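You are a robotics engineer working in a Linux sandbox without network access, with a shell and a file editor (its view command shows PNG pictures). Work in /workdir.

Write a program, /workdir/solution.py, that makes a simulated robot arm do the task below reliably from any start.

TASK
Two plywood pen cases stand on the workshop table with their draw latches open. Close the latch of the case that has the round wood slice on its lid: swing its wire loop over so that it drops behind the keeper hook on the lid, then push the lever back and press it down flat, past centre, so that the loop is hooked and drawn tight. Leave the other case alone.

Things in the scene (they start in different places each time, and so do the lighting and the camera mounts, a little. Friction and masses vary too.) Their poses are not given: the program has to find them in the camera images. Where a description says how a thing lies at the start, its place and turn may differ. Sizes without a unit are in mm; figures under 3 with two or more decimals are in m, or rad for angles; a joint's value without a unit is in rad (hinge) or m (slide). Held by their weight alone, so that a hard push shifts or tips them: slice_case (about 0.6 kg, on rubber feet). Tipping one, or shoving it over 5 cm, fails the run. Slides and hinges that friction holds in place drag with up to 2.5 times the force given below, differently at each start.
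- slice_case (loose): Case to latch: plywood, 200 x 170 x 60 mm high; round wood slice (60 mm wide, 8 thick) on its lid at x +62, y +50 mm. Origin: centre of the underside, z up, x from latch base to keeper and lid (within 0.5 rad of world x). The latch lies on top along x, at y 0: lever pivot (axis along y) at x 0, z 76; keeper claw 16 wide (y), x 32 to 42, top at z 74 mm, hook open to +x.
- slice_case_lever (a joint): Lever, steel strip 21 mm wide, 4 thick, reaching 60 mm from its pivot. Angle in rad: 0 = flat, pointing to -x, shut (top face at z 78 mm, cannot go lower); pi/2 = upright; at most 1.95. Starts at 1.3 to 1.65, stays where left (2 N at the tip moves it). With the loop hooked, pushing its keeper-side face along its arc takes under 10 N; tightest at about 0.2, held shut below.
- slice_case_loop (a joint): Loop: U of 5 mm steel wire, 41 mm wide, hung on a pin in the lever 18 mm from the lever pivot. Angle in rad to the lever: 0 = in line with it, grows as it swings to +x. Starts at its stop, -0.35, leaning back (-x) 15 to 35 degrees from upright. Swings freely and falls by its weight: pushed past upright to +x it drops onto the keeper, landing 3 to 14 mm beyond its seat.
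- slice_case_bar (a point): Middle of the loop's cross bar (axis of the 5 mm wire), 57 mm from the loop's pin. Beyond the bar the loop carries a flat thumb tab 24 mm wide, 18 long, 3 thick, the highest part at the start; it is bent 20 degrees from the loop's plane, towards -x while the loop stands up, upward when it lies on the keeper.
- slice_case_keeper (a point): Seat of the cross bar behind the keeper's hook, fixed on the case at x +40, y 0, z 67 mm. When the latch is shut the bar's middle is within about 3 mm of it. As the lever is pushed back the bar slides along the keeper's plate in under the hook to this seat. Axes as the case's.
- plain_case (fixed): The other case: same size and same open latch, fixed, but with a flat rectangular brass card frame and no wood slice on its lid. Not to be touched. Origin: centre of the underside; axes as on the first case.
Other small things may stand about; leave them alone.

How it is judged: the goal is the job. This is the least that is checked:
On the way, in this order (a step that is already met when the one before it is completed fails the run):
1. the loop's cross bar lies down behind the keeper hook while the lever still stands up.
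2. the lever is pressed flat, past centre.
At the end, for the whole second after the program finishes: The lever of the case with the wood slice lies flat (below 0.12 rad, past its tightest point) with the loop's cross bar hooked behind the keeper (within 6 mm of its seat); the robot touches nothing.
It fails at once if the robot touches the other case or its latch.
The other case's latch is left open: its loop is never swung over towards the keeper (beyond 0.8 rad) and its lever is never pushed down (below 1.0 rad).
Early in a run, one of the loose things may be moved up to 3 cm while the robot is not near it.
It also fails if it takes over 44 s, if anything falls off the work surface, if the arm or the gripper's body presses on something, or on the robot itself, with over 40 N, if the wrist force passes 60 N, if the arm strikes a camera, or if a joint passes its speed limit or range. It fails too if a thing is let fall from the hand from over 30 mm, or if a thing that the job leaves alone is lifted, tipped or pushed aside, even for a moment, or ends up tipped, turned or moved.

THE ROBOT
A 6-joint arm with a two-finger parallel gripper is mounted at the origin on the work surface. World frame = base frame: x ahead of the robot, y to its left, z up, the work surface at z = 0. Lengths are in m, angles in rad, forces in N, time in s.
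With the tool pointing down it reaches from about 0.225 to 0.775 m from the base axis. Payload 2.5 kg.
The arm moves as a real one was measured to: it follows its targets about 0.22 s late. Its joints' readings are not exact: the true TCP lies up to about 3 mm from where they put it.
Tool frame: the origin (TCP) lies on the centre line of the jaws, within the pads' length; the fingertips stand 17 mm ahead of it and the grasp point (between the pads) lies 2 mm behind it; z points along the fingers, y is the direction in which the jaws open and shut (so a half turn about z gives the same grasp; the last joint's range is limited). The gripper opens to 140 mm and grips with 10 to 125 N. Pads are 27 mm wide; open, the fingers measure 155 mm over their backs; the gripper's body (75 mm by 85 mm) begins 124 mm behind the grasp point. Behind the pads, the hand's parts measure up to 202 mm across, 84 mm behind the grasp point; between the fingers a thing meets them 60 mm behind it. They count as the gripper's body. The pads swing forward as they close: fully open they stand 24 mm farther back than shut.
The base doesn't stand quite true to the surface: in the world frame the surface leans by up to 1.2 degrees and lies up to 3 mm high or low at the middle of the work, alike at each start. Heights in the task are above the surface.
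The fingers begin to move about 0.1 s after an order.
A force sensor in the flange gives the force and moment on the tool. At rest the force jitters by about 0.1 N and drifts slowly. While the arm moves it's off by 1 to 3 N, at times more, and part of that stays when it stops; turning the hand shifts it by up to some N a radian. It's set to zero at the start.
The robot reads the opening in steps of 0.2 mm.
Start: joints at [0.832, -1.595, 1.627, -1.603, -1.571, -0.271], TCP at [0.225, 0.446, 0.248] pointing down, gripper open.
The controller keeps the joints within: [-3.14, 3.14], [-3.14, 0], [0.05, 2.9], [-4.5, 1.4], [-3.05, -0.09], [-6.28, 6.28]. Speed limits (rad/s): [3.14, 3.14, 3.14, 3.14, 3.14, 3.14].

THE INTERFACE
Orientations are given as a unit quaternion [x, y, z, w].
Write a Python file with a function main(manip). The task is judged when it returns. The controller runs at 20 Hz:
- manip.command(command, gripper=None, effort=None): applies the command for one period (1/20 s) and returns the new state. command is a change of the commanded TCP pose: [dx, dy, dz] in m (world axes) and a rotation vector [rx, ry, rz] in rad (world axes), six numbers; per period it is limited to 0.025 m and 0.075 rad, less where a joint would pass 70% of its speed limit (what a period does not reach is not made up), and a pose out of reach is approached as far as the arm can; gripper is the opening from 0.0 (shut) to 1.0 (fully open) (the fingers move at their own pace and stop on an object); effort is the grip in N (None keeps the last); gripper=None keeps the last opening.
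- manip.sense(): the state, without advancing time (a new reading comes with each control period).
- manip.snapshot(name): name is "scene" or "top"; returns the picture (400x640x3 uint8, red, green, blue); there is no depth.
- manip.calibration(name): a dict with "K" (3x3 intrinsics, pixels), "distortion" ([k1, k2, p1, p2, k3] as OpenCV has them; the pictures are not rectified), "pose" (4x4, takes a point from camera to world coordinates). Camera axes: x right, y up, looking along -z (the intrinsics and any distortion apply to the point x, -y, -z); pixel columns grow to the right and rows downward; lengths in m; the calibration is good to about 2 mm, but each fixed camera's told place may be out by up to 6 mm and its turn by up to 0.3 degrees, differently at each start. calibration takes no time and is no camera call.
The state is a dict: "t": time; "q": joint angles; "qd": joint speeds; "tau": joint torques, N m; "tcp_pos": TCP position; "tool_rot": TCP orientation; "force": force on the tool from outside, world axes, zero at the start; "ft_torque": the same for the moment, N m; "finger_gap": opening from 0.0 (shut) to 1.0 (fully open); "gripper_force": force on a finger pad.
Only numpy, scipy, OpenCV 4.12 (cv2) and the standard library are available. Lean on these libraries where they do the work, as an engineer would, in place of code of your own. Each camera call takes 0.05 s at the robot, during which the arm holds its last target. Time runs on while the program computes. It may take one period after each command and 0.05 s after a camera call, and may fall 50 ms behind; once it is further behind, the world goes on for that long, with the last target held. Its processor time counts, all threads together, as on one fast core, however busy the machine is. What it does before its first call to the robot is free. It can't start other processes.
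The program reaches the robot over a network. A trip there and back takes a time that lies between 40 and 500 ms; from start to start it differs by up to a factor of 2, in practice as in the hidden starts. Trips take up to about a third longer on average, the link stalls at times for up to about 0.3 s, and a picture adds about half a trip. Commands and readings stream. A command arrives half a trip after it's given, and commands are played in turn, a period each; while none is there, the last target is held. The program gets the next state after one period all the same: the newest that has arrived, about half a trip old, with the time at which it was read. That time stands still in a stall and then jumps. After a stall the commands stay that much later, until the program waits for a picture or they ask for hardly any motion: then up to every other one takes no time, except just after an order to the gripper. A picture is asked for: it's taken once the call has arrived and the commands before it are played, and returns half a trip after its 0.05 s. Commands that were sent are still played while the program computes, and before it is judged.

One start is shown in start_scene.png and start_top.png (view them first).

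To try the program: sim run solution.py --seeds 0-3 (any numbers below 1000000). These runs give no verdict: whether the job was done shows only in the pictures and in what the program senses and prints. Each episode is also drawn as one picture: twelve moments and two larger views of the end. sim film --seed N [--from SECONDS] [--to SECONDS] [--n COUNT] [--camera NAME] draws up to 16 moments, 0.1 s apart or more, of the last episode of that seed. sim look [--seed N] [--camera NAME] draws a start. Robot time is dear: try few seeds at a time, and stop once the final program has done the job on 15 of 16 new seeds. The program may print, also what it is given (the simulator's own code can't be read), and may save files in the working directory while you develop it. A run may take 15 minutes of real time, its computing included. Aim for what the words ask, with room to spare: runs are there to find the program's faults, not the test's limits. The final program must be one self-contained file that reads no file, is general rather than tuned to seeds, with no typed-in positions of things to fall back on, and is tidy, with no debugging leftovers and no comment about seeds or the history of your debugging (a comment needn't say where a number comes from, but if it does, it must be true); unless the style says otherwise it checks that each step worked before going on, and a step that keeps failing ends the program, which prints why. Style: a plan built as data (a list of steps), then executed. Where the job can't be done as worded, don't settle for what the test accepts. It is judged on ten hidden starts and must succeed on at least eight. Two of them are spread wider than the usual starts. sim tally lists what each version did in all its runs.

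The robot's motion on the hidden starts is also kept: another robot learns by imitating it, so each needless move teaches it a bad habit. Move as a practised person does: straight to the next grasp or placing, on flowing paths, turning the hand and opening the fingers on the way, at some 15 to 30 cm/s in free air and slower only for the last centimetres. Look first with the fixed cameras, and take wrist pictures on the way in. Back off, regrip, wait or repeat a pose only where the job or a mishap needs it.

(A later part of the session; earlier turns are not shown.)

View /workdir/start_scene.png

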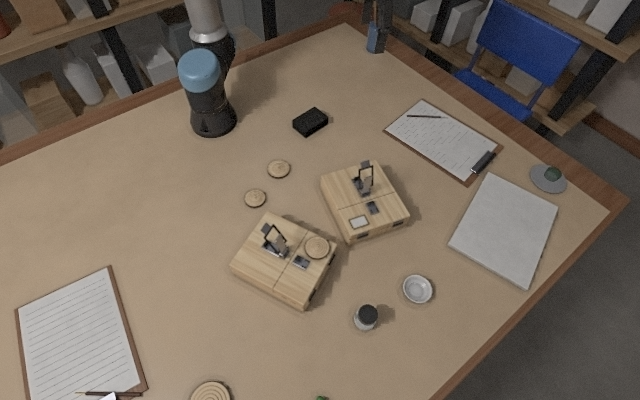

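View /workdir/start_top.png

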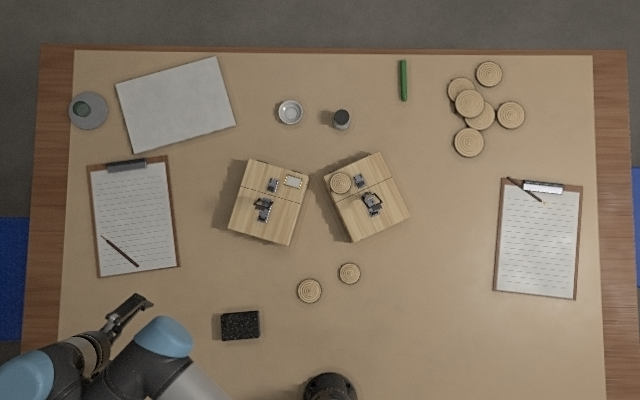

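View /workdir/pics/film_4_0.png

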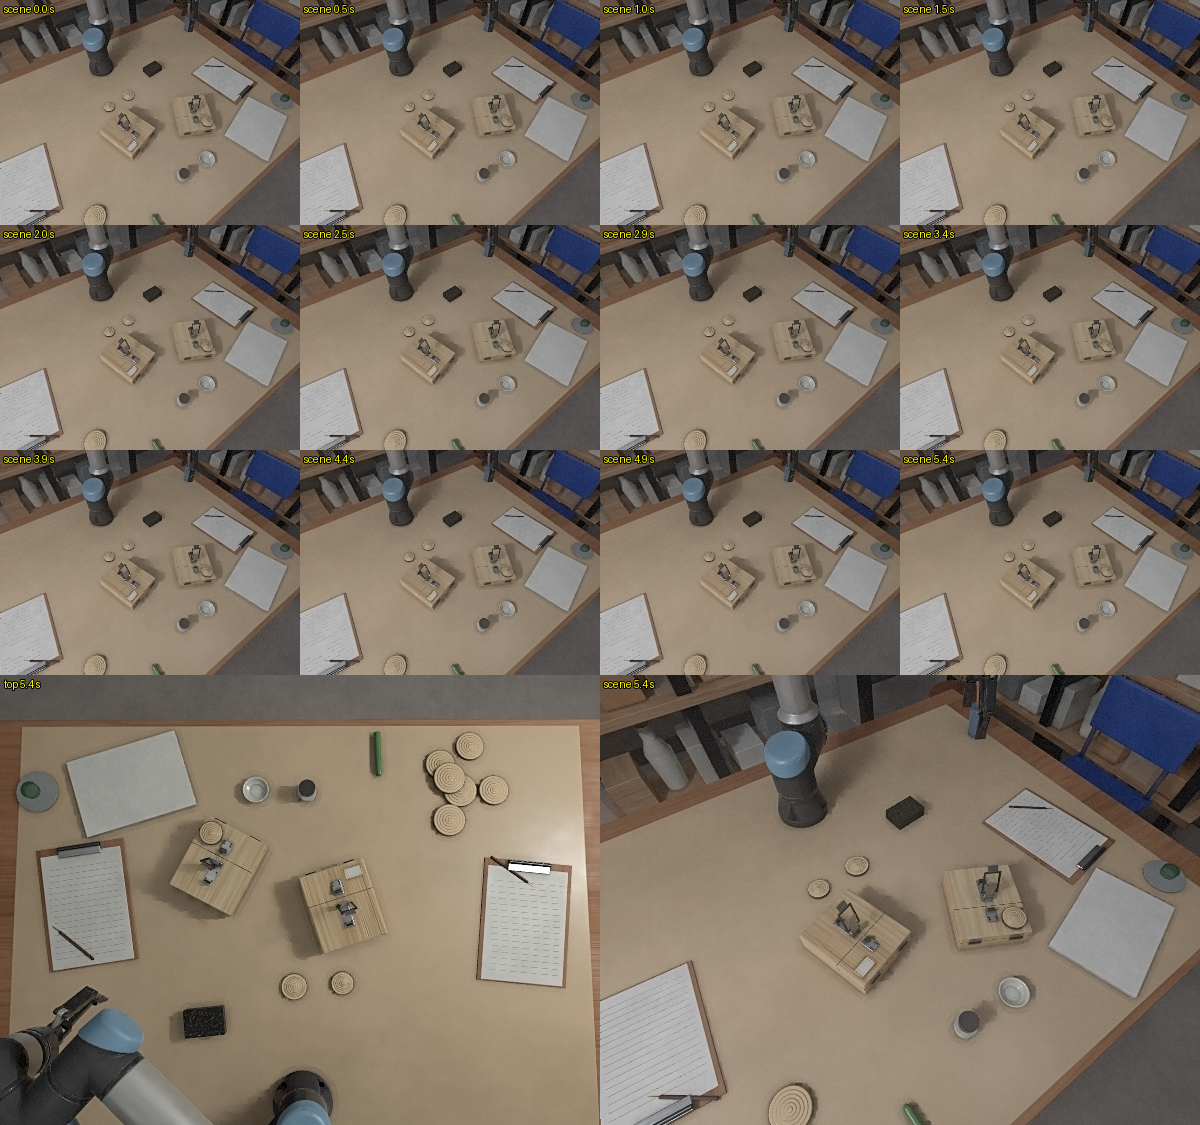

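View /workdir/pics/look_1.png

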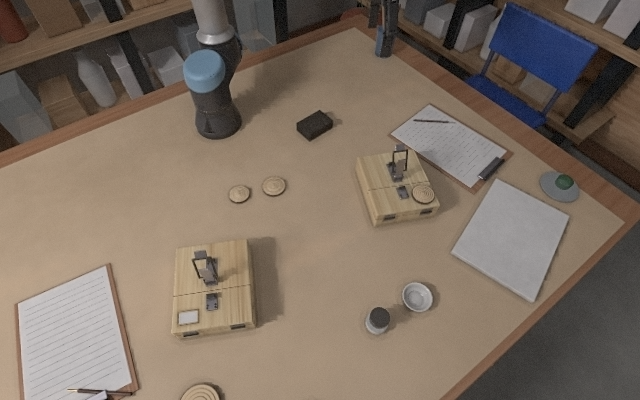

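```bash
cd /workdir; cat > util.py <<'E'
import numpy as np, cv2, pickle, glob
def proj(cal,P):
    P=np.asarray(P,float); T=cal['pose']; c=(P-T[:3,3])@T[:3,:3]
    x=c[...,0]/-c[...,2]; y=c[...,1]/c[...,2]
    r2=x*x+y*y; f=1+cal['distortion'][0]*r2; K=cal['K']
    return np.stack([K[0,0]*x*f+K[0,2],K[1,1]*y*f+K[1,2]],-1)
def rect(cal,img,z,x0=.3,x1=.8,y0=-.42,y1=.42,s=.001):
    X,Y=np.meshgrid(np.arange(x1,x0,-s),np.arange(y1,y0,-s),indexing='ij')
    uv=proj(cal,np.stack([X,Y,0*X+z],-1)).astype('f4')
    return cv2.remap(img,uv[...,0],uv[...,1],cv2.INTER_CUBIC)
E
cat > v1.py <<'E'
from util import *
rows=[]
for f in sorted(glob.glob('data/g_*')):
    d=pickle.load(open(f,'rb'))
    rows.append(np.hstack([rect(d['cal_'+n],d[n],.06) for n in('top','scene')]))
    print(f,[(t,int((cv2.blur(cv2.absdiff(i,d['top']).max(2),(3,3))>25).sum())) for i,t in d['seq']])
cv2.imwrite('o.png',np.vstack(rows[:2]));cv2.imwrite('o2.png',np.vstack(rows[2:]))
a=cv2.imread('start_scene.png')[150:320,220:420]
cv2.imwrite('o3.png',cv2.resize(a,None,fx=7,fy=7,interpolation=cv2.INTER_CUBIC))
E
python3 v1.py
```

View /workdir/o.png

View /workdir/o2.png

View /workdir/o3.png

```text
data/g_3937941.pkl [(0.6833, 0), (1.1417, 0), (1.6, 0), (2.0417, 0), (2.4917, 0), (2.95, 0), (3.4, 0), (3.8583, 0)]
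data/g_4051934.pkl [(0.6, 0), (1.0083, 0), (1.4333, 0), (1.8583, 0), (2.2833, 0), (2.7, 0), (3.1167, 0), (3.5333, 0)]
data/g_4114183.pkl [(0.6583, 0), (1.0917, 0), (1.5333, 0), (1.9833, 0), (2.425, 0), (2.8667, 0), (3.3, 0), (3.75, 0)]
data/g_4182179.pkl [(0.475, 0), (0.8583, 0), (1.225, 0), (1.6, 0), (1.9667, 0), (2.3417, 0), (2.7167, 0), (3.0917, 0)]
```

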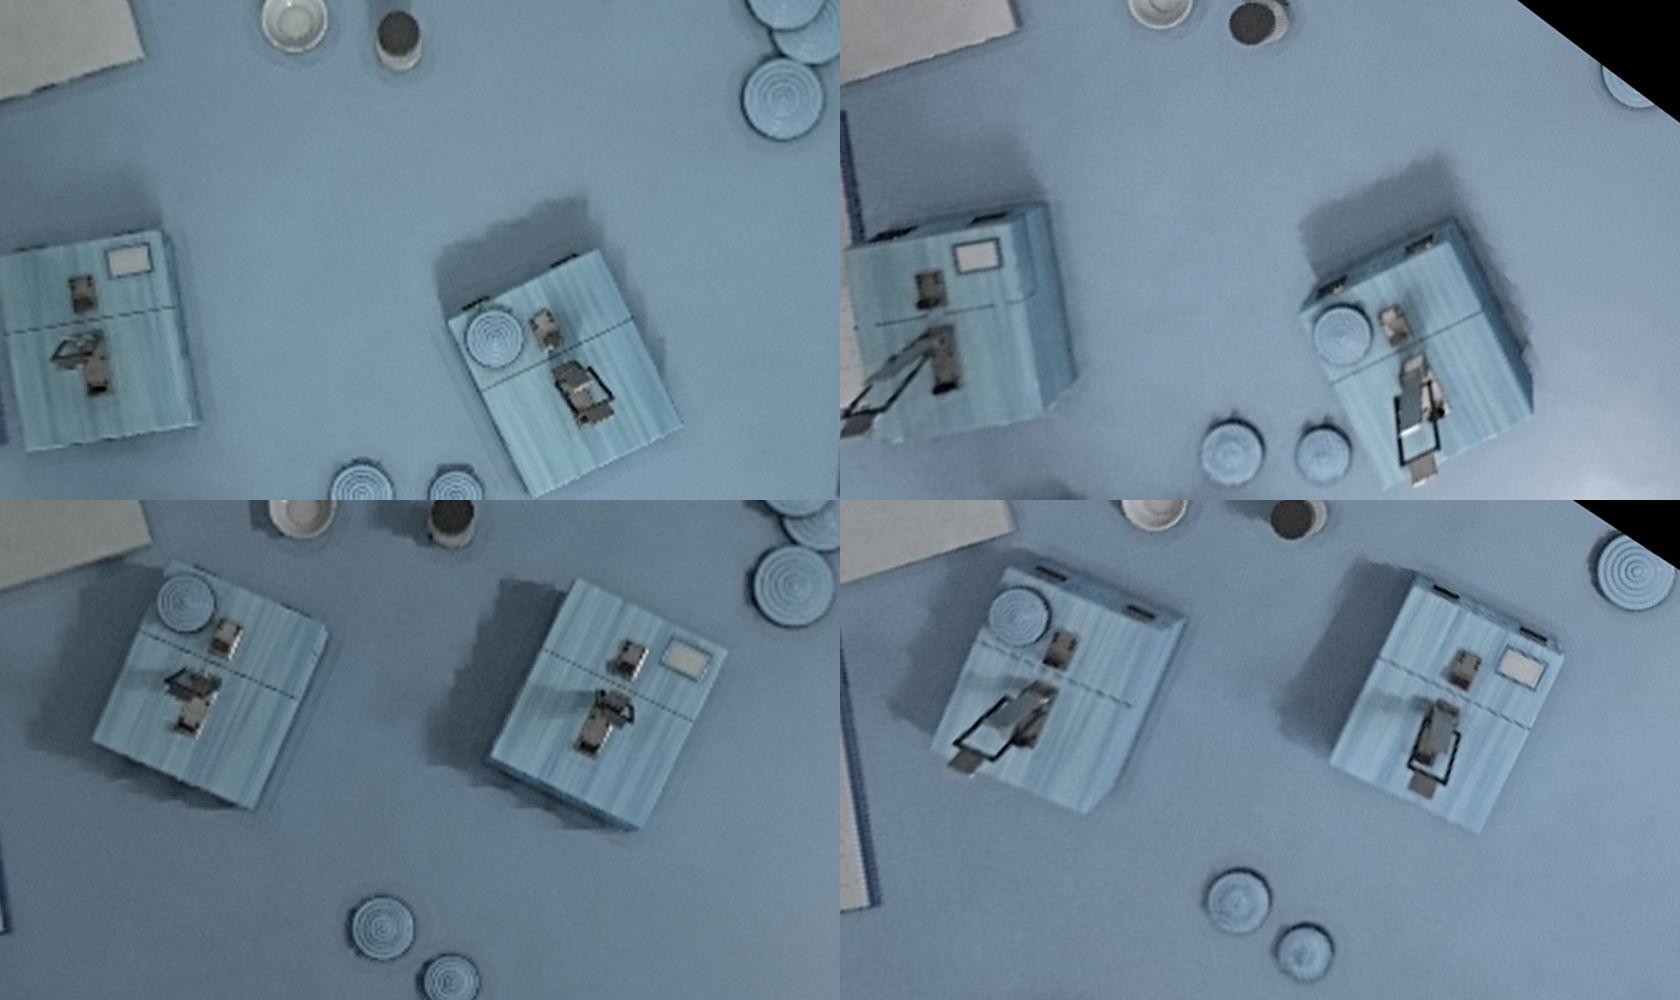

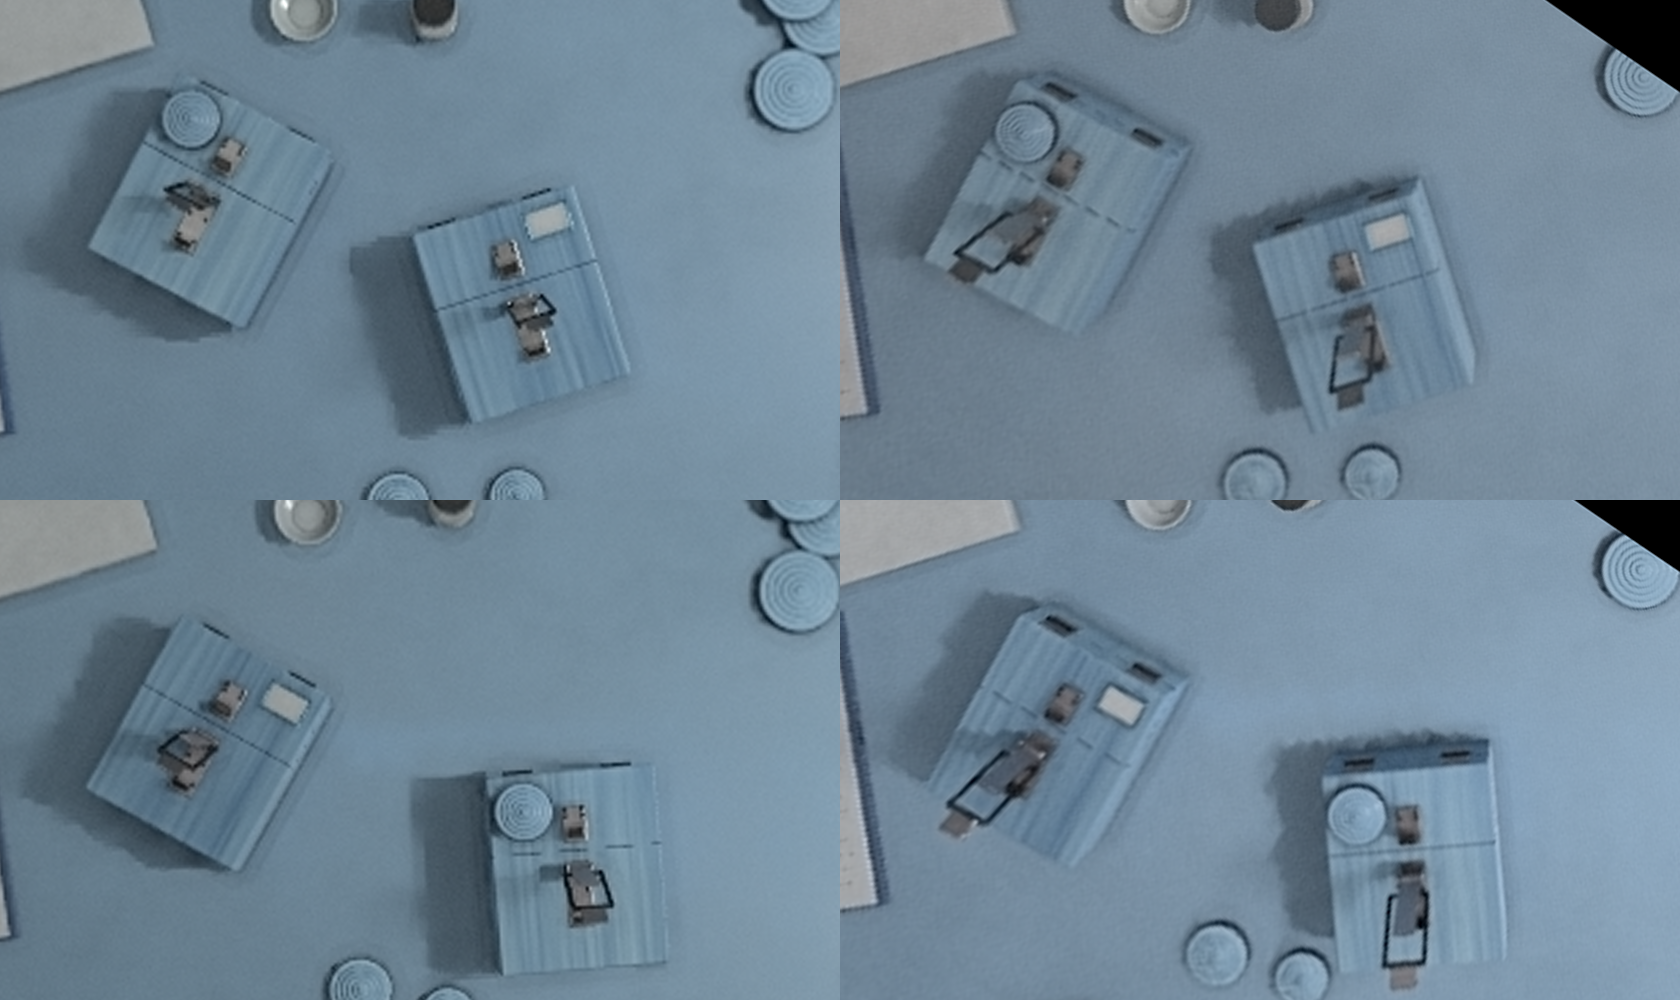

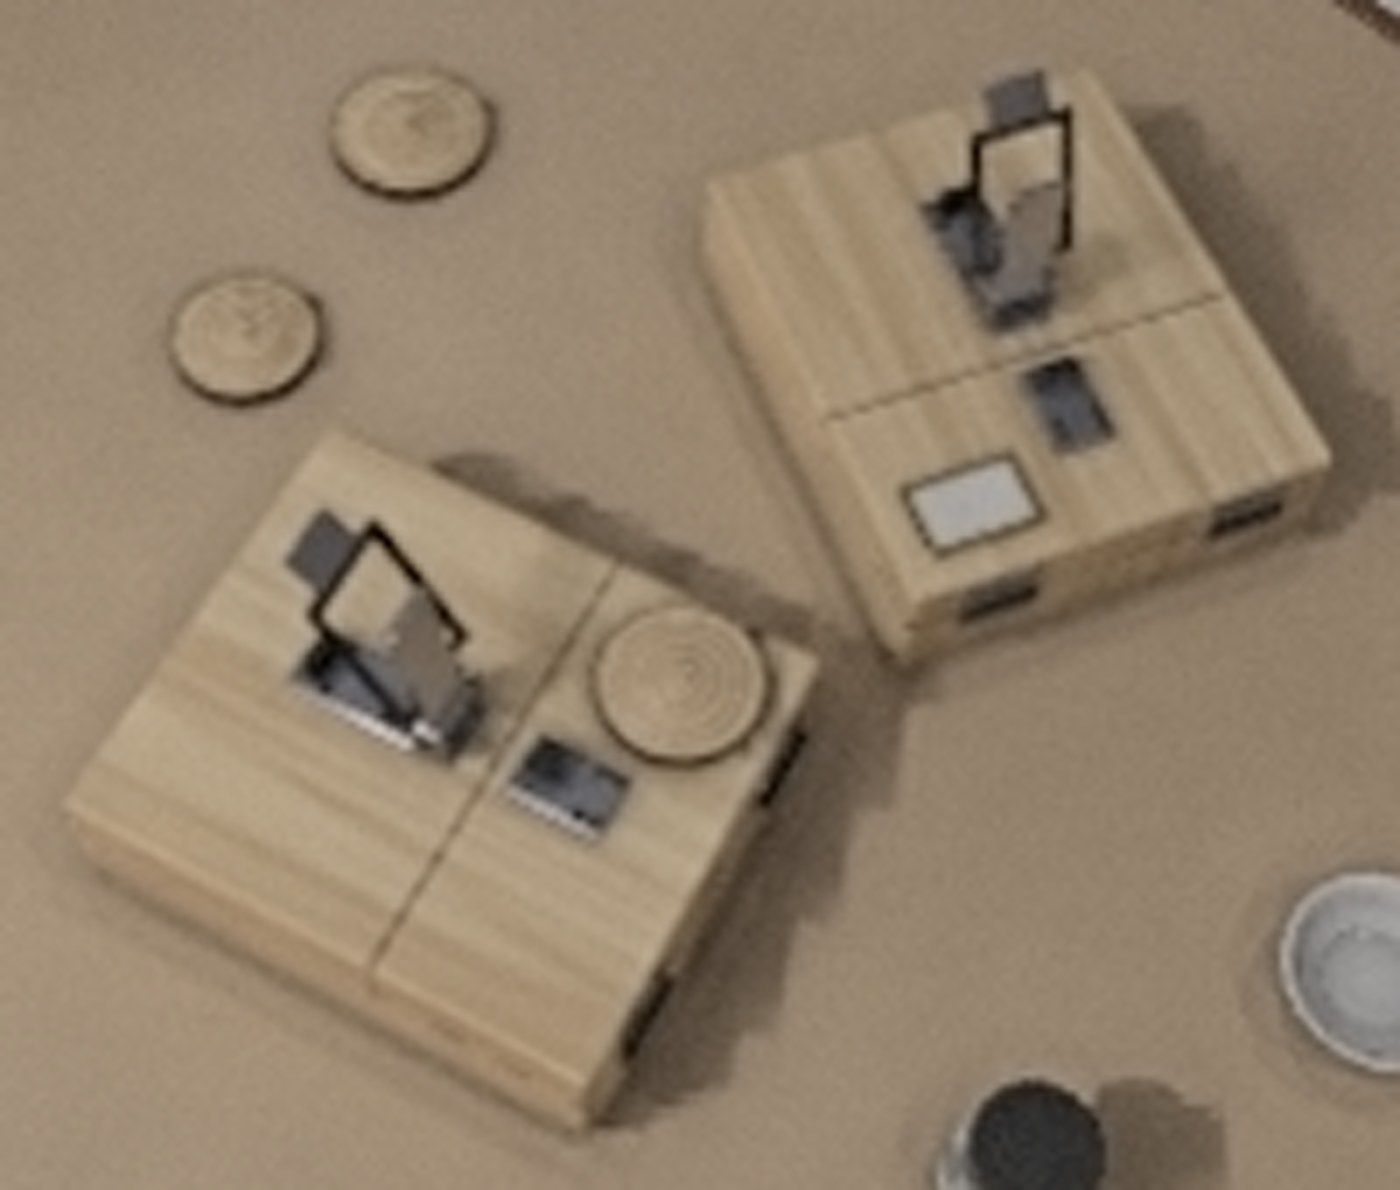

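```bash
cd /workdir; mkdir -p looks; for s in $(seq 10 39); do for c in top scene; do p=$(sim look --seed $s --camera $c | awk '{print $2}'); cp $p looks/${c}_$s.png; done; done
cat > v2.py <<'E'
from util import *
ims=[cv2.imread('looks/top_%d.png'%s)[70:310,140:500] for s in range(10,40)]
cv2.imwrite('o.png',np.vstack([np.hstack(ims[i:i+5]) for i in range(0,30,5)]))
rows=[]
for f in sorted(glob.glob('data/g_*'))[:2]:
  d=pickle.load(open(f,'rb'))
  for n in('top','scene'):
    im=d[n].astype('f4'); r,g,b=cv2.split(im)
    c=(r-b)/(r+b+40); c=rect(d['cal_'+n],c,.06); m=np.clip(1-c/np.median(c),0,1)
    L=np.log(im.mean(2)+10); bh=cv2.morphologyEx(L,cv2.MORPH_BLACKHAT,np.ones((5,5)))
    rows.append(np.hstack([np.clip(c/np.median(c)*150,0,255),np.clip(rect(d['cal_'+n],bh,.06)*400,0,255)]))
cv2.imwrite('o2.png',np.vstack(rows).astype('u1'))
E
python3 v2.py
```

View /workdir/o.png

View /workdir/o2.png

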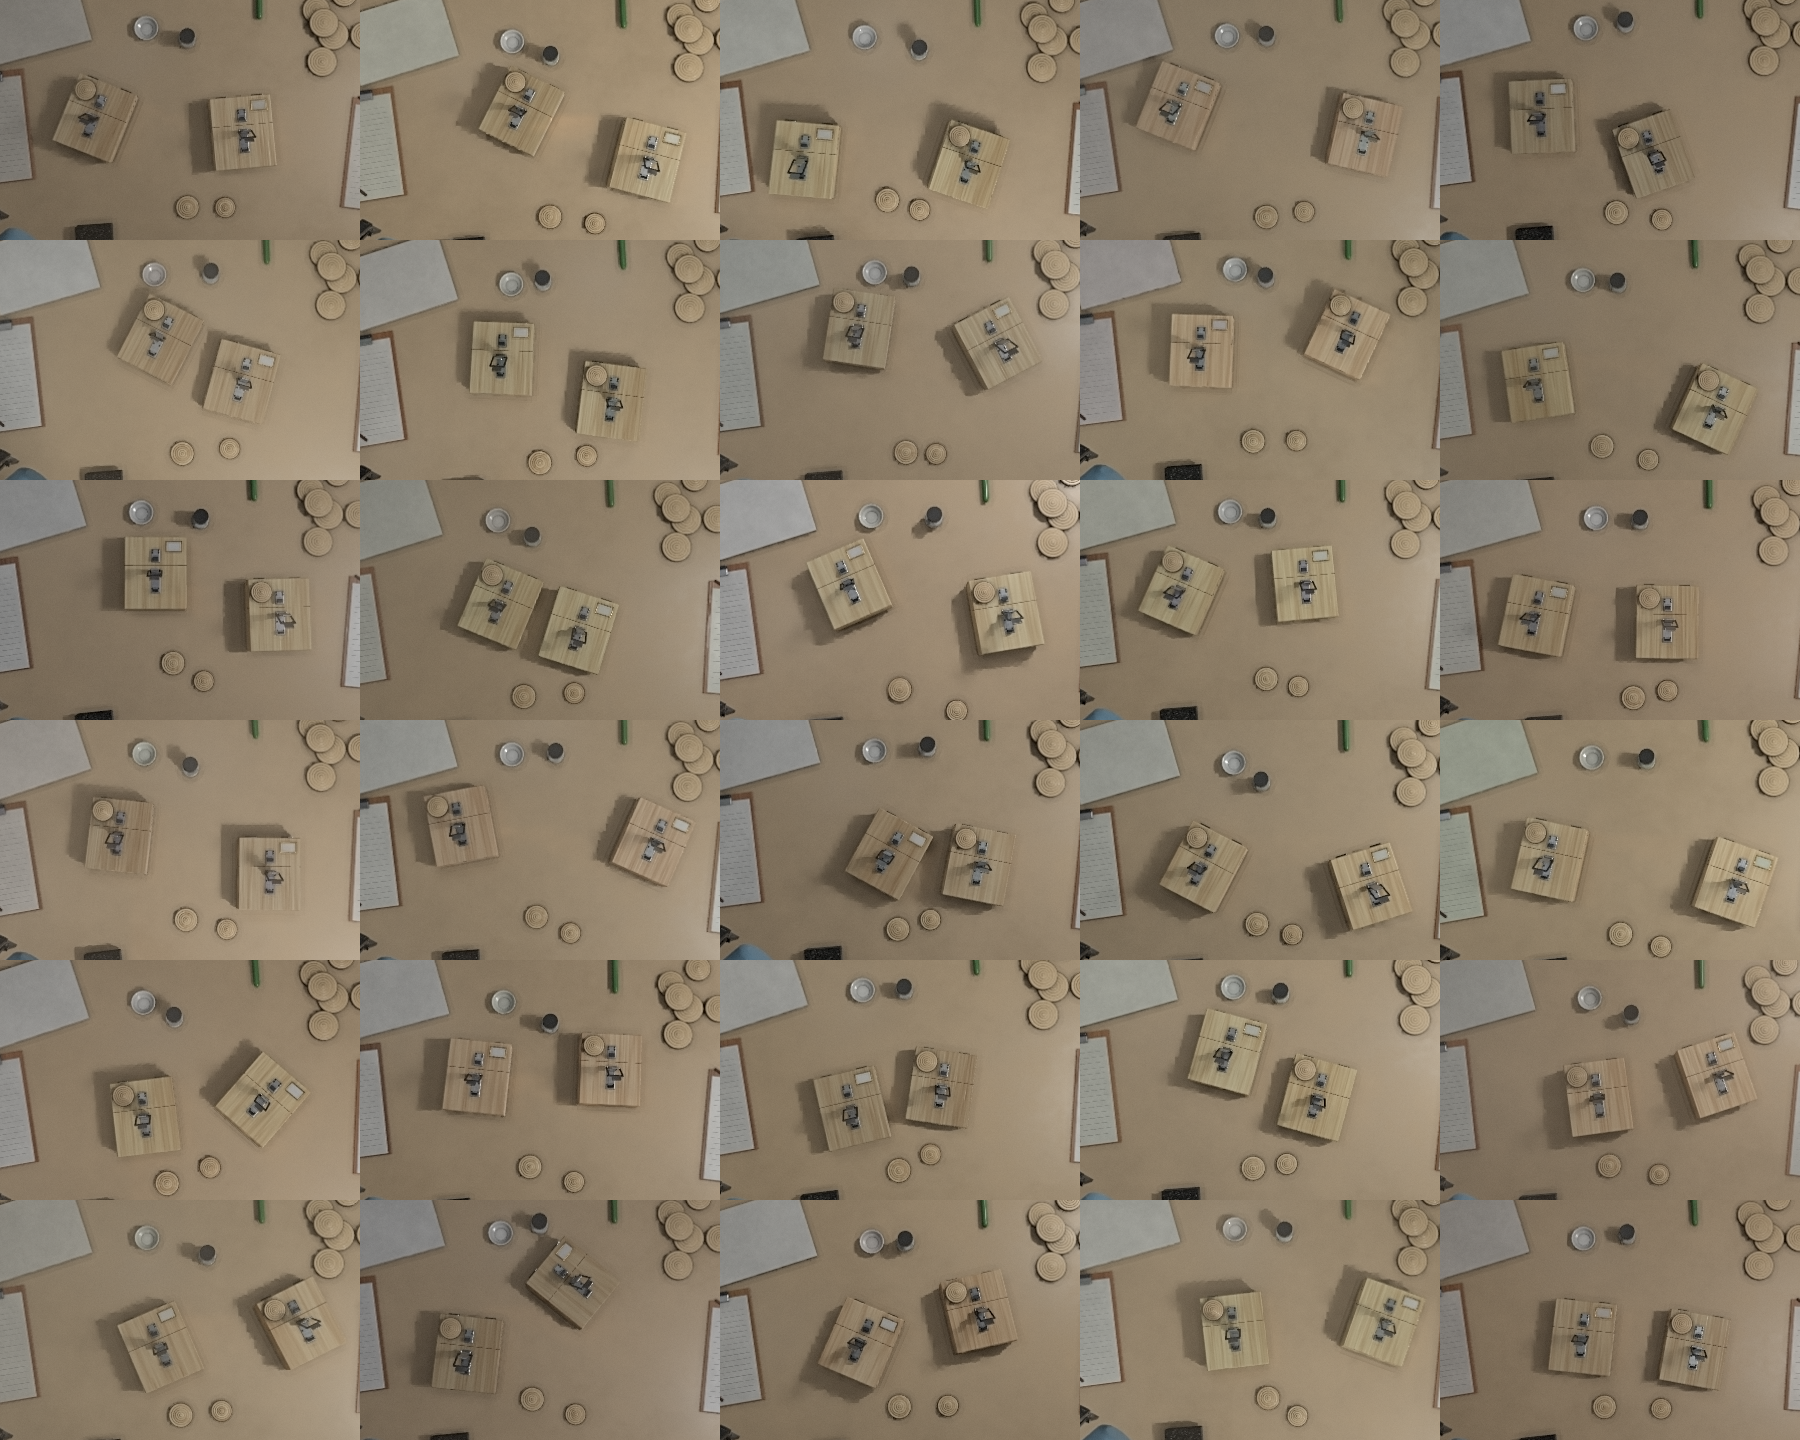

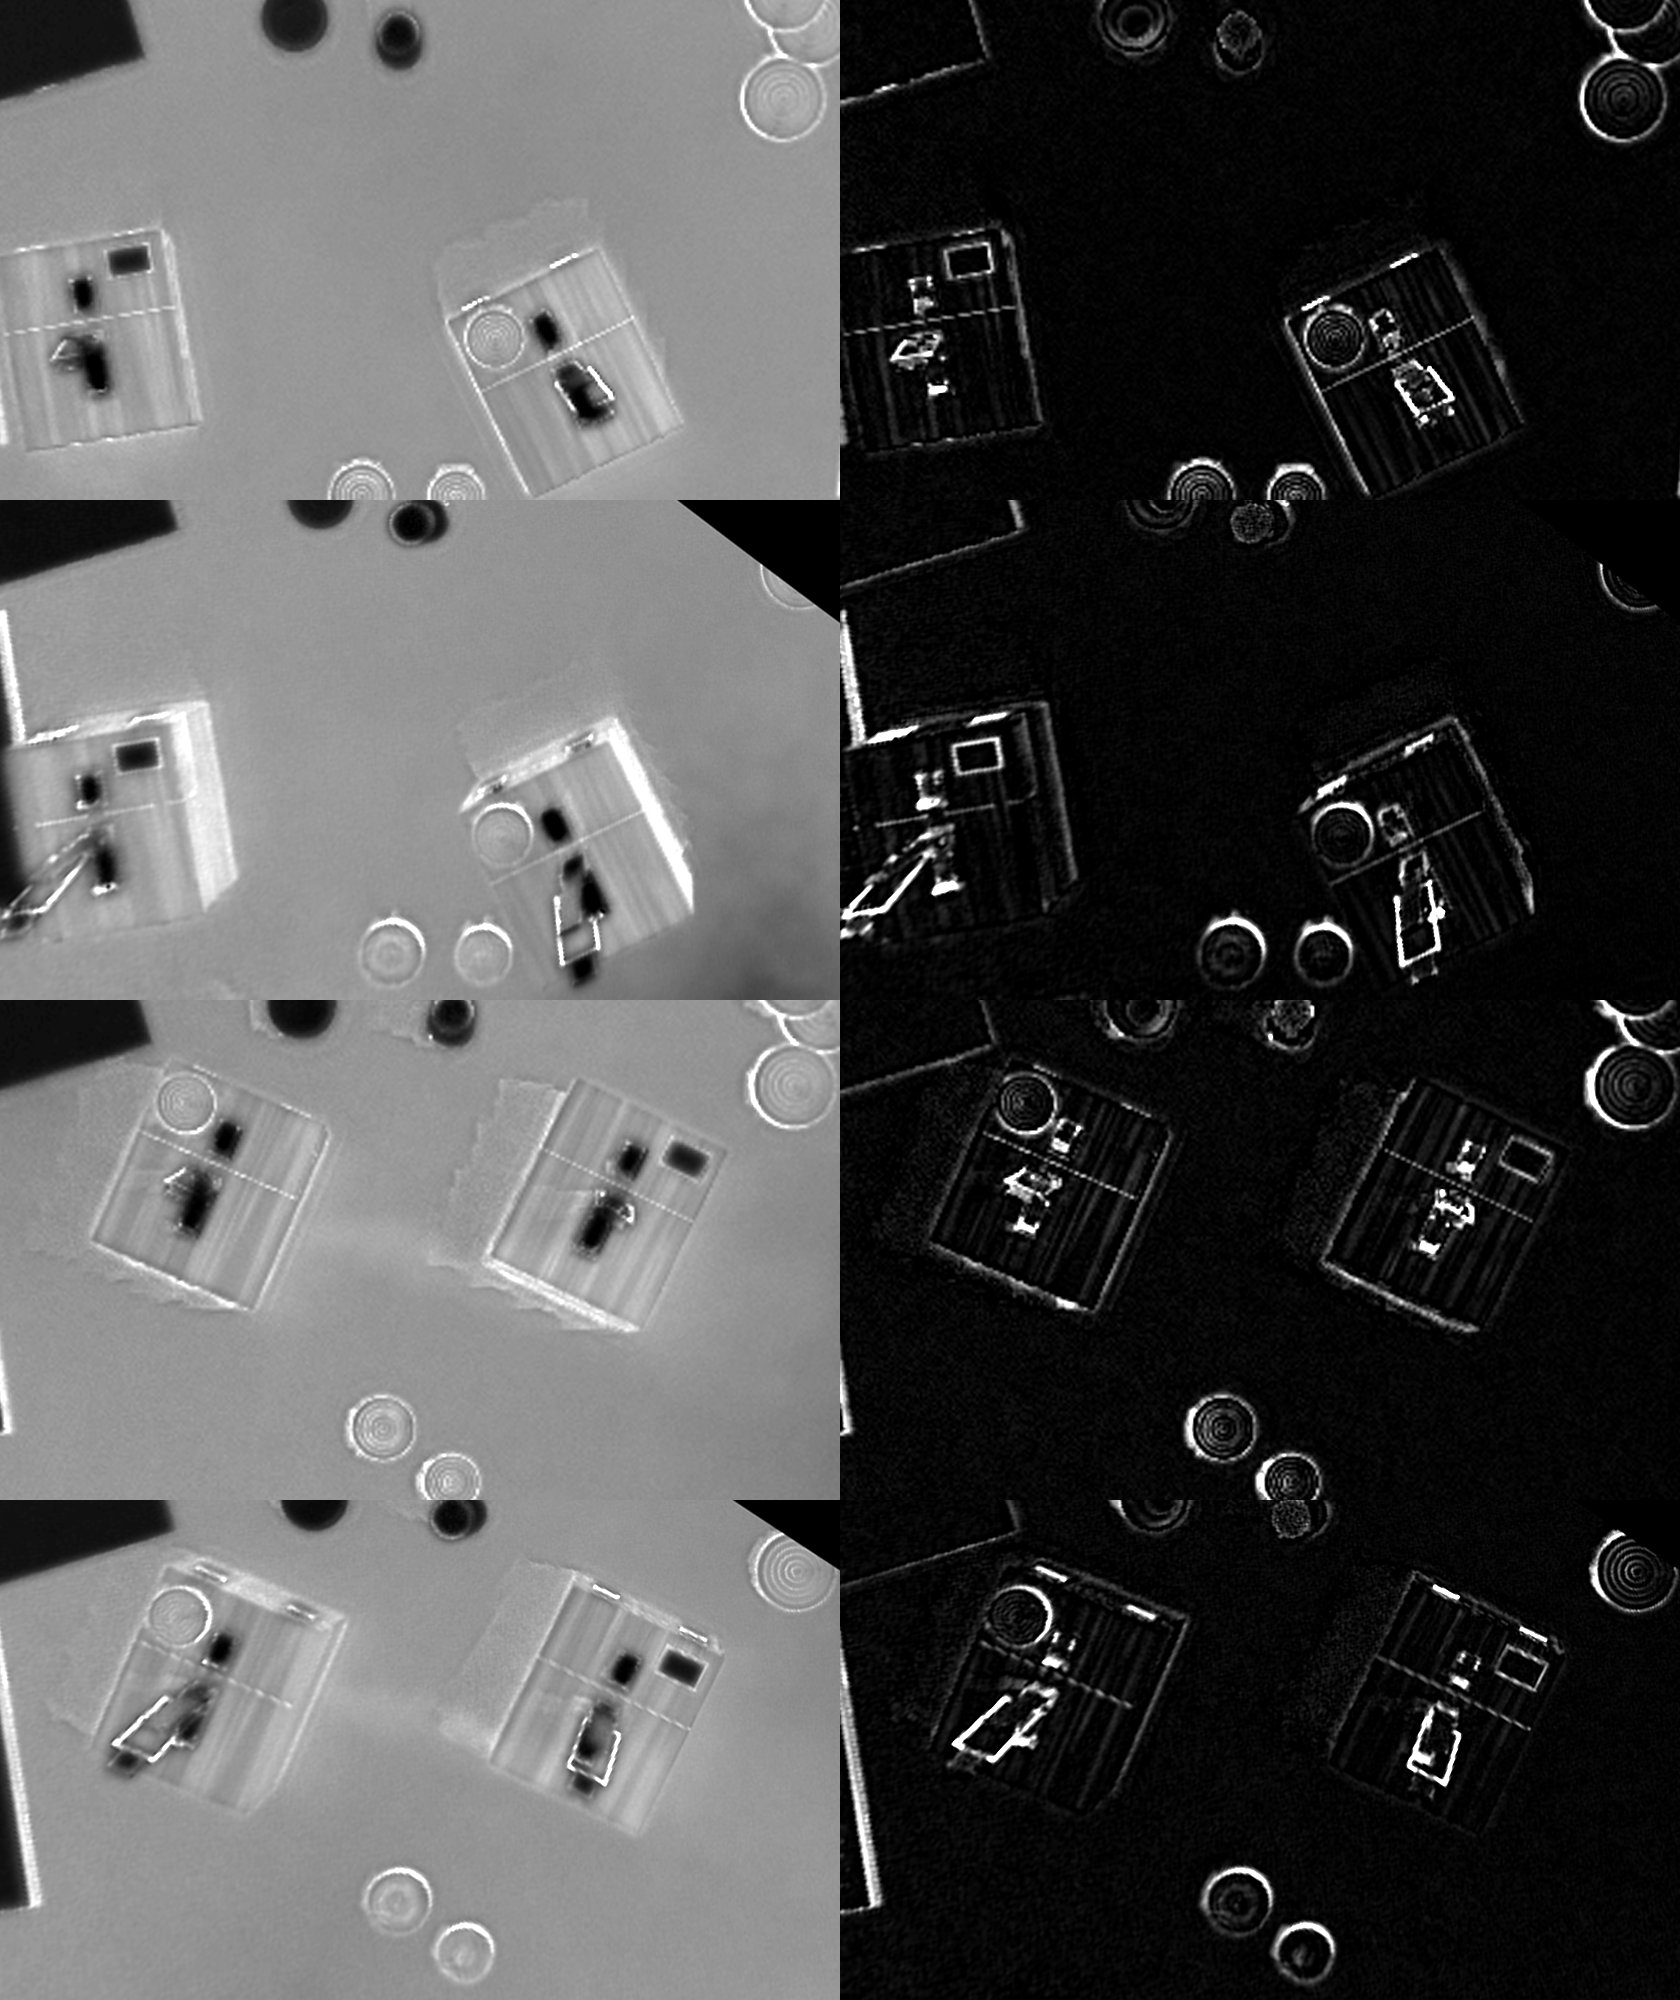

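```bash
cd /workdir; cat > per.py <<'E'
import cv2
import numpy as np
from scipy import ndimage, optimize
from scipy.spatial.transform import Rotation
MM=1e-3
SLICE=np.array([62.,50.,68.]); SEAM_X=20.

def ring(radius,z):
    a=np.linspace(0,2*np.pi,48,endpoint=False)
    return np.c_[SLICE[0]+radius*np.cos(a),SLICE[1]+radius*np.sin(a),np.full(48,z)]
def patch(xs,ys,z):
    return np.array([(x,y,z) for x in xs for y in ys],float)
SEAM_Y=np.r_[-80:-24:4,28:84:4]
MARKS=[("line",1.0,ring(29,67)),("line",-.5,ring(23,68)),("line",-.5,ring(36,62)),
 ("line",1.5,patch([SEAM_X],SEAM_Y,60)),("line",-1.5,patch([SEAM_X-6,SEAM_X+6],SEAM_Y,60)),
 ("grey",.5,patch(range(34,61,4),range(-9,10,3),64)),("grey",-.5,patch(range(34,61,4),[-21,-18,18,21],62)),
 ("grey",.3,patch(range(-44,1,4),range(-9,10,3),64)),
 ("grey",-.5,patch([62,68,74],[-60,-50,-40,40,50,60],62))]
def to_world(pose,p):
    x,y,z,yaw=pose; c,s=np.cos(yaw),np.sin(yaw)
    return np.asarray(p)*MM@np.array([[c,s,0],[-s,c,0],[0,0,1]])+[x,y,z]
class View:
    def __init__(s,img,cal):
        s.cal=cal; s.img=img
        im=img.astype('f4'); r,_,b=cv2.split(im)
        c=(r-b)/(r+b+40)
        L=np.log(im.mean(2)+10)
        s.maps={'grey':np.clip(1-c/np.median(c[120:300:3,200:440:3]),0,1),
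          'line':cv2.GaussianBlur(np.tanh(cv2.morphologyEx(L,cv2.MORPH_BLACKHAT,np.ones((5,5)))/.5),(0,0),.6)}
    def project(s,P):
        T=s.cal['pose'];K=s.cal['K']; c=(P-T[:3,3])@T[:3,:3]*[1,-1,-1]
        xy=c[...,:2]/c[...,2:]; r2=(xy**2).sum(-1,keepdims=True)
        return xy*(1+s.cal['distortion'][0]*r2)*[K[0,0],K[1,1]]+K[:2,2]
    def sample(s,name,P):
        uv=s.project(P); return ndimage.map_coordinates(s.maps[name],[uv[...,1],uv[...,0]],order=1)
    def score(s,pose):
        return sum(w*s.sample(n,to_world(pose,p)).mean() for n,w,p in MARKS)
def find(v):
    X,Y=np.meshgrid(np.arange(.25,.92,.002),np.arange(-.5,.5,.002),indexing='ij')
    R=v.sample('line',np.stack([X,Y,0*X+.067],-1))
    r=2*np.hypot(*np.mgrid[-20:21,-20:21]); t=np.exp(-.5*((r-29)/2.5)**2).astype('f4')
    m=cv2.filter2D(R,-1,t-t.mean())
    pk=np.argwhere(m==ndimage.maximum_filter(m,11)); pk=pk[np.argsort(-m[tuple(pk.T)])[:25]]
    out=[]
    for i,j in pk:
        c=[]
        for yaw in np.arange(-.9,.91,.05):
            o=to_world((0,0,0,yaw),SLICE); p=(X[i,j]-o[0],Y[i,j]-o[1],0,yaw); c.append((v.score(p),p))
        out.append(max(c)+(len(out),))
    out.sort(reverse=True)
    p=np.array(out[0][1]); S=np.array([[MM,0,0,0],[0,MM,0,0],[0,0,0,.015]])
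    r=optimize.minimize(lambda d:-v.score(p+d@S),np.zeros(3),method='Nelder-Mead',options=dict(initial_simplex=np.r_[np.zeros((1,3)),1.5*np.eye(3)],xatol=.1,fatol=1e-3))
    return p+r.x@S,-r.fun,out[1][0],out[0][2]
E
cat > v3.py <<'E'
from util import *
from per import *
acc={'top':[],'scene':[]}
def crop(v,p):
    X,Y=np.meshgrid(np.arange(120,-120,-.25),np.arange(100,-100,-.25),indexing='ij')
    uv=v.project(to_world(p,np.stack([X,Y,0*X+60],-1))).astype('f4')
    return cv2.remap(v.img,uv[...,0],uv[...,1],cv2.INTER_CUBIC)[...,::-1]
for f in sorted(glob.glob('data/g_*')):
  d=pickle.load(open(f,'rb'))
  for n in acc:
    v=View(d[n],d['cal_'+n]); r=find(v); print(n,np.round(r[0],4),np.round(r[1:],2)); acc[n].append(crop(v,r[0]))
for s in range(10,40):
  for n in acc:
    v=View(cv2.imread(f'looks/{n}_{s}.png')[...,::-1].copy(),d['cal_'+n]); r=find(v); print(s,n,np.round(r[0],3),np.round(r[1:],2),end='   ');acc[n].append(crop(v,r[0]))
  print()
o=[]
for n in acc:
    a=np.clip(np.mean(acc[n],0)*1.4,0,255).astype('u1')
    for i in range(0,960,40):
        for j in range(0,800,40): cv2.circle(a,(j,i),3 if i==480 or j==400 else 1,(0,0,255),-1)
    o.append(a)
cv2.imwrite('o.png',np.hstack(o))
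E
python3 v3.py
```

View /workdir/o.png

```text
top [ 0.4277 -0.1457  0.      0.45  ] [1.25 0.54 1.  ]
scene [ 0.4353 -0.1559  0.      0.445 ] [1.29 0.49 2.  ]
top [ 0.6178  0.2118  0.     -0.4095] [1.27 0.44 4.  ]
scene [ 0.6088  0.2147  0.     -0.4037] [1.1  0.39 2.  ]
top [ 0.6015  0.2132  0.     -0.4842] [1.21 0.42 4.  ]
scene [ 0.5909  0.2145  0.     -0.4858] [0.98 0.34 2.  ]
top [ 0.4305 -0.1572  0.      0.0859] [1.05 0.43 7.  ]
scene [ 0.4311 -0.1527  0.      0.0798] [0.95 0.44 3.  ]
10 top [ 0.541  0.28   0.    -0.353] [1.17 0.36 6.  ]   10 scene [ 0.512  0.24   0.    -0.314] [0.89 0.48 1.  ]   
11 top [ 0.566  0.096  0.    -0.43 ] [1.24 0.4  1.  ]   11 scene [ 0.617  0.07   0.    -0.502] [1.08 0.5  3.  ]   
12 top [ 0.425 -0.148  0.    -0.309] [1.3  0.42 2.  ]   12 scene [ 0.445 -0.174  0.    -0.365] [1.15 0.47 0.  ]   
13 top [ 0.506 -0.245  0.    -0.202] [1.18 0.42 6.  ]   13 scene [ 0.527 -0.274  0.    -0.252] [1.34 0.48 2.  ]   
14 top [ 0.45  -0.048  0.     0.367] [1.18 0.45 8.  ]   14 scene [ 0.44  -0.093  0.     0.363] [0.88 0.43 3.  ]   
15 top [ 0.599  0.101  0.    -0.442] [1.04 0.39 6.  ]   15 scene [ 0.611  0.076  0.    -0.415] [1.15 0.47 4.  ]   
16 top [ 0.433 -0.153  0.    -0.107] [1.11 0.42 6.  ]   16 scene [ 0.465 -0.17   0.    -0.125] [1.14 0.52 2.  ]   
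17 top [ 0.627  0.162  0.    -0.128] [1.   0.41 3.  ]   17 scene [ 0.653  0.14   0.    -0.111] [1.18 0.58 2.  ]   
18 top [ 0.618 -0.193  0.    -0.416] [1.28 0.43 2.  ]   18 scene [ 0.629 -0.21   0.    -0.439] [1.15 0.47 3.  ]   
19 top [ 0.412 -0.218  0.    -0.413] [1.31 0.49 0.  ]   19 scene [ 0.442 -0.264  0.    -0.458] [1.21 0.46 0.  ]   
20 top [ 0.507 -0.23   0.     0.048] [0.98 0.41 3.  ]   20 scene [ 0.523 -0.285  0.     0.101] [1.29 0.35 2.  ]   
21 top [ 0.529  0.154  0.    -0.374] [1.08 0.42 8.  ]   21 scene [ 0.552  0.091  0.    -0.319] [1.09 0.37 3.  ]   
22 top [ 0.513 -0.245  0.     0.187] [1.2  0.53 0.  ]   22 scene [ 0.524 -0.25   0.     0.12 ] [1.19 0.38 2.  ]   
23 top [ 0.563  0.264  0.    -0.385] [1.26 0.4  1.  ]   23 scene [ 0.623  0.229  0.    -0.464] [1.   0.41 2.  ]   
24 top [ 0.483 -0.086  0.     0.019] [0.92 0.42 7.  ]   24 scene [ 0.509 -0.103  0.    -0.008] [1.18 0.4  3.  ]   
25 top [ 0.55   0.214  0.    -0.081] [0.96 0.41 8.  ]   25 scene [ 0.597  0.179  0.    -0.215] [1.19 0.48 3.  ]   
26 top [0.575 0.267 0.    0.214] [1.14 0.43 3.  ]   26 scene [0.6   0.258 0.    0.225] [1.2  0.38 1.  ]   
27 top [ 0.477 -0.174  0.    -0.173] [1.3  0.39 3.  ]   27 scene [ 0.491 -0.183  0.    -0.252] [1.23 0.44 3.  ]   
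28 top [ 0.464  0.199  0.    -0.452] [1.26 0.48 4.  ]   28 scene [ 0.533  0.166  0.    -0.464] [0.93 0.36 1.  ]   
29 top [ 0.483  0.239  0.    -0.192] [1.29 0.43 3.  ]   29 scene [ 0.545  0.226  0.    -0.279] [1.18 0.39 3.  ]   
30 top [0.438 0.14  0.    0.146] [1.04 0.44 3.  ]   30 scene [0.504 0.089 0.    0.108] [1.18 0.47 2.  ]   
31 top [ 0.574 -0.149  0.    -0.031] [1.17 0.47 0.  ]   31 scene [ 0.632 -0.189  0.    -0.009] [1.09 0.43 3.  ]   
32 top [ 0.523 -0.07   0.    -0.132] [ 1.09  0.39 11.  ]   32 scene [ 0.513 -0.097  0.    -0.16 ] [1.08 0.39 4.  ]   
33 top [ 0.497 -0.112  0.    -0.243] [1.15 0.38 8.  ]   33 scene [ 0.501 -0.131  0.    -0.248] [0.9  0.38 3.  ]   
34 top [0.492 0.104 0.    0.155] [1.03 0.44 5.  ]   34 scene [0.5   0.06  0.    0.208] [0.93 0.42 2.  ]   
35 top [ 0.54  -0.286  0.     0.486] [0.99 0.38 5.  ]   35 scene [ 0.564 -0.321  0.     0.455] [1.38 0.49 2.  ]   
36 top [ 0.444  0.243  0.    -0.086] [ 1.1   0.46 19.  ]   36 scene [ 0.503  0.167  0.    -0.118] [1.12 0.5  2.  ]   
37 top [ 0.57  -0.171  0.     0.246] [1.18 0.45 4.  ]   37 scene [ 0.611 -0.199  0.     0.172] [1.01 0.47 4.  ]   
38 top [0.509 0.116 0.    0.137] [0.97 0.39 6.  ]   38 scene [0.532 0.115 0.    0.141] [1.11 0.49 1.  ]   
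39 top [ 0.464 -0.164  0.    -0.16 ] [1.31 0.44 1.  ]   39 scene [ 0.509 -0.215  0.    -0.173] [1.08 0.39 3.  ]
```

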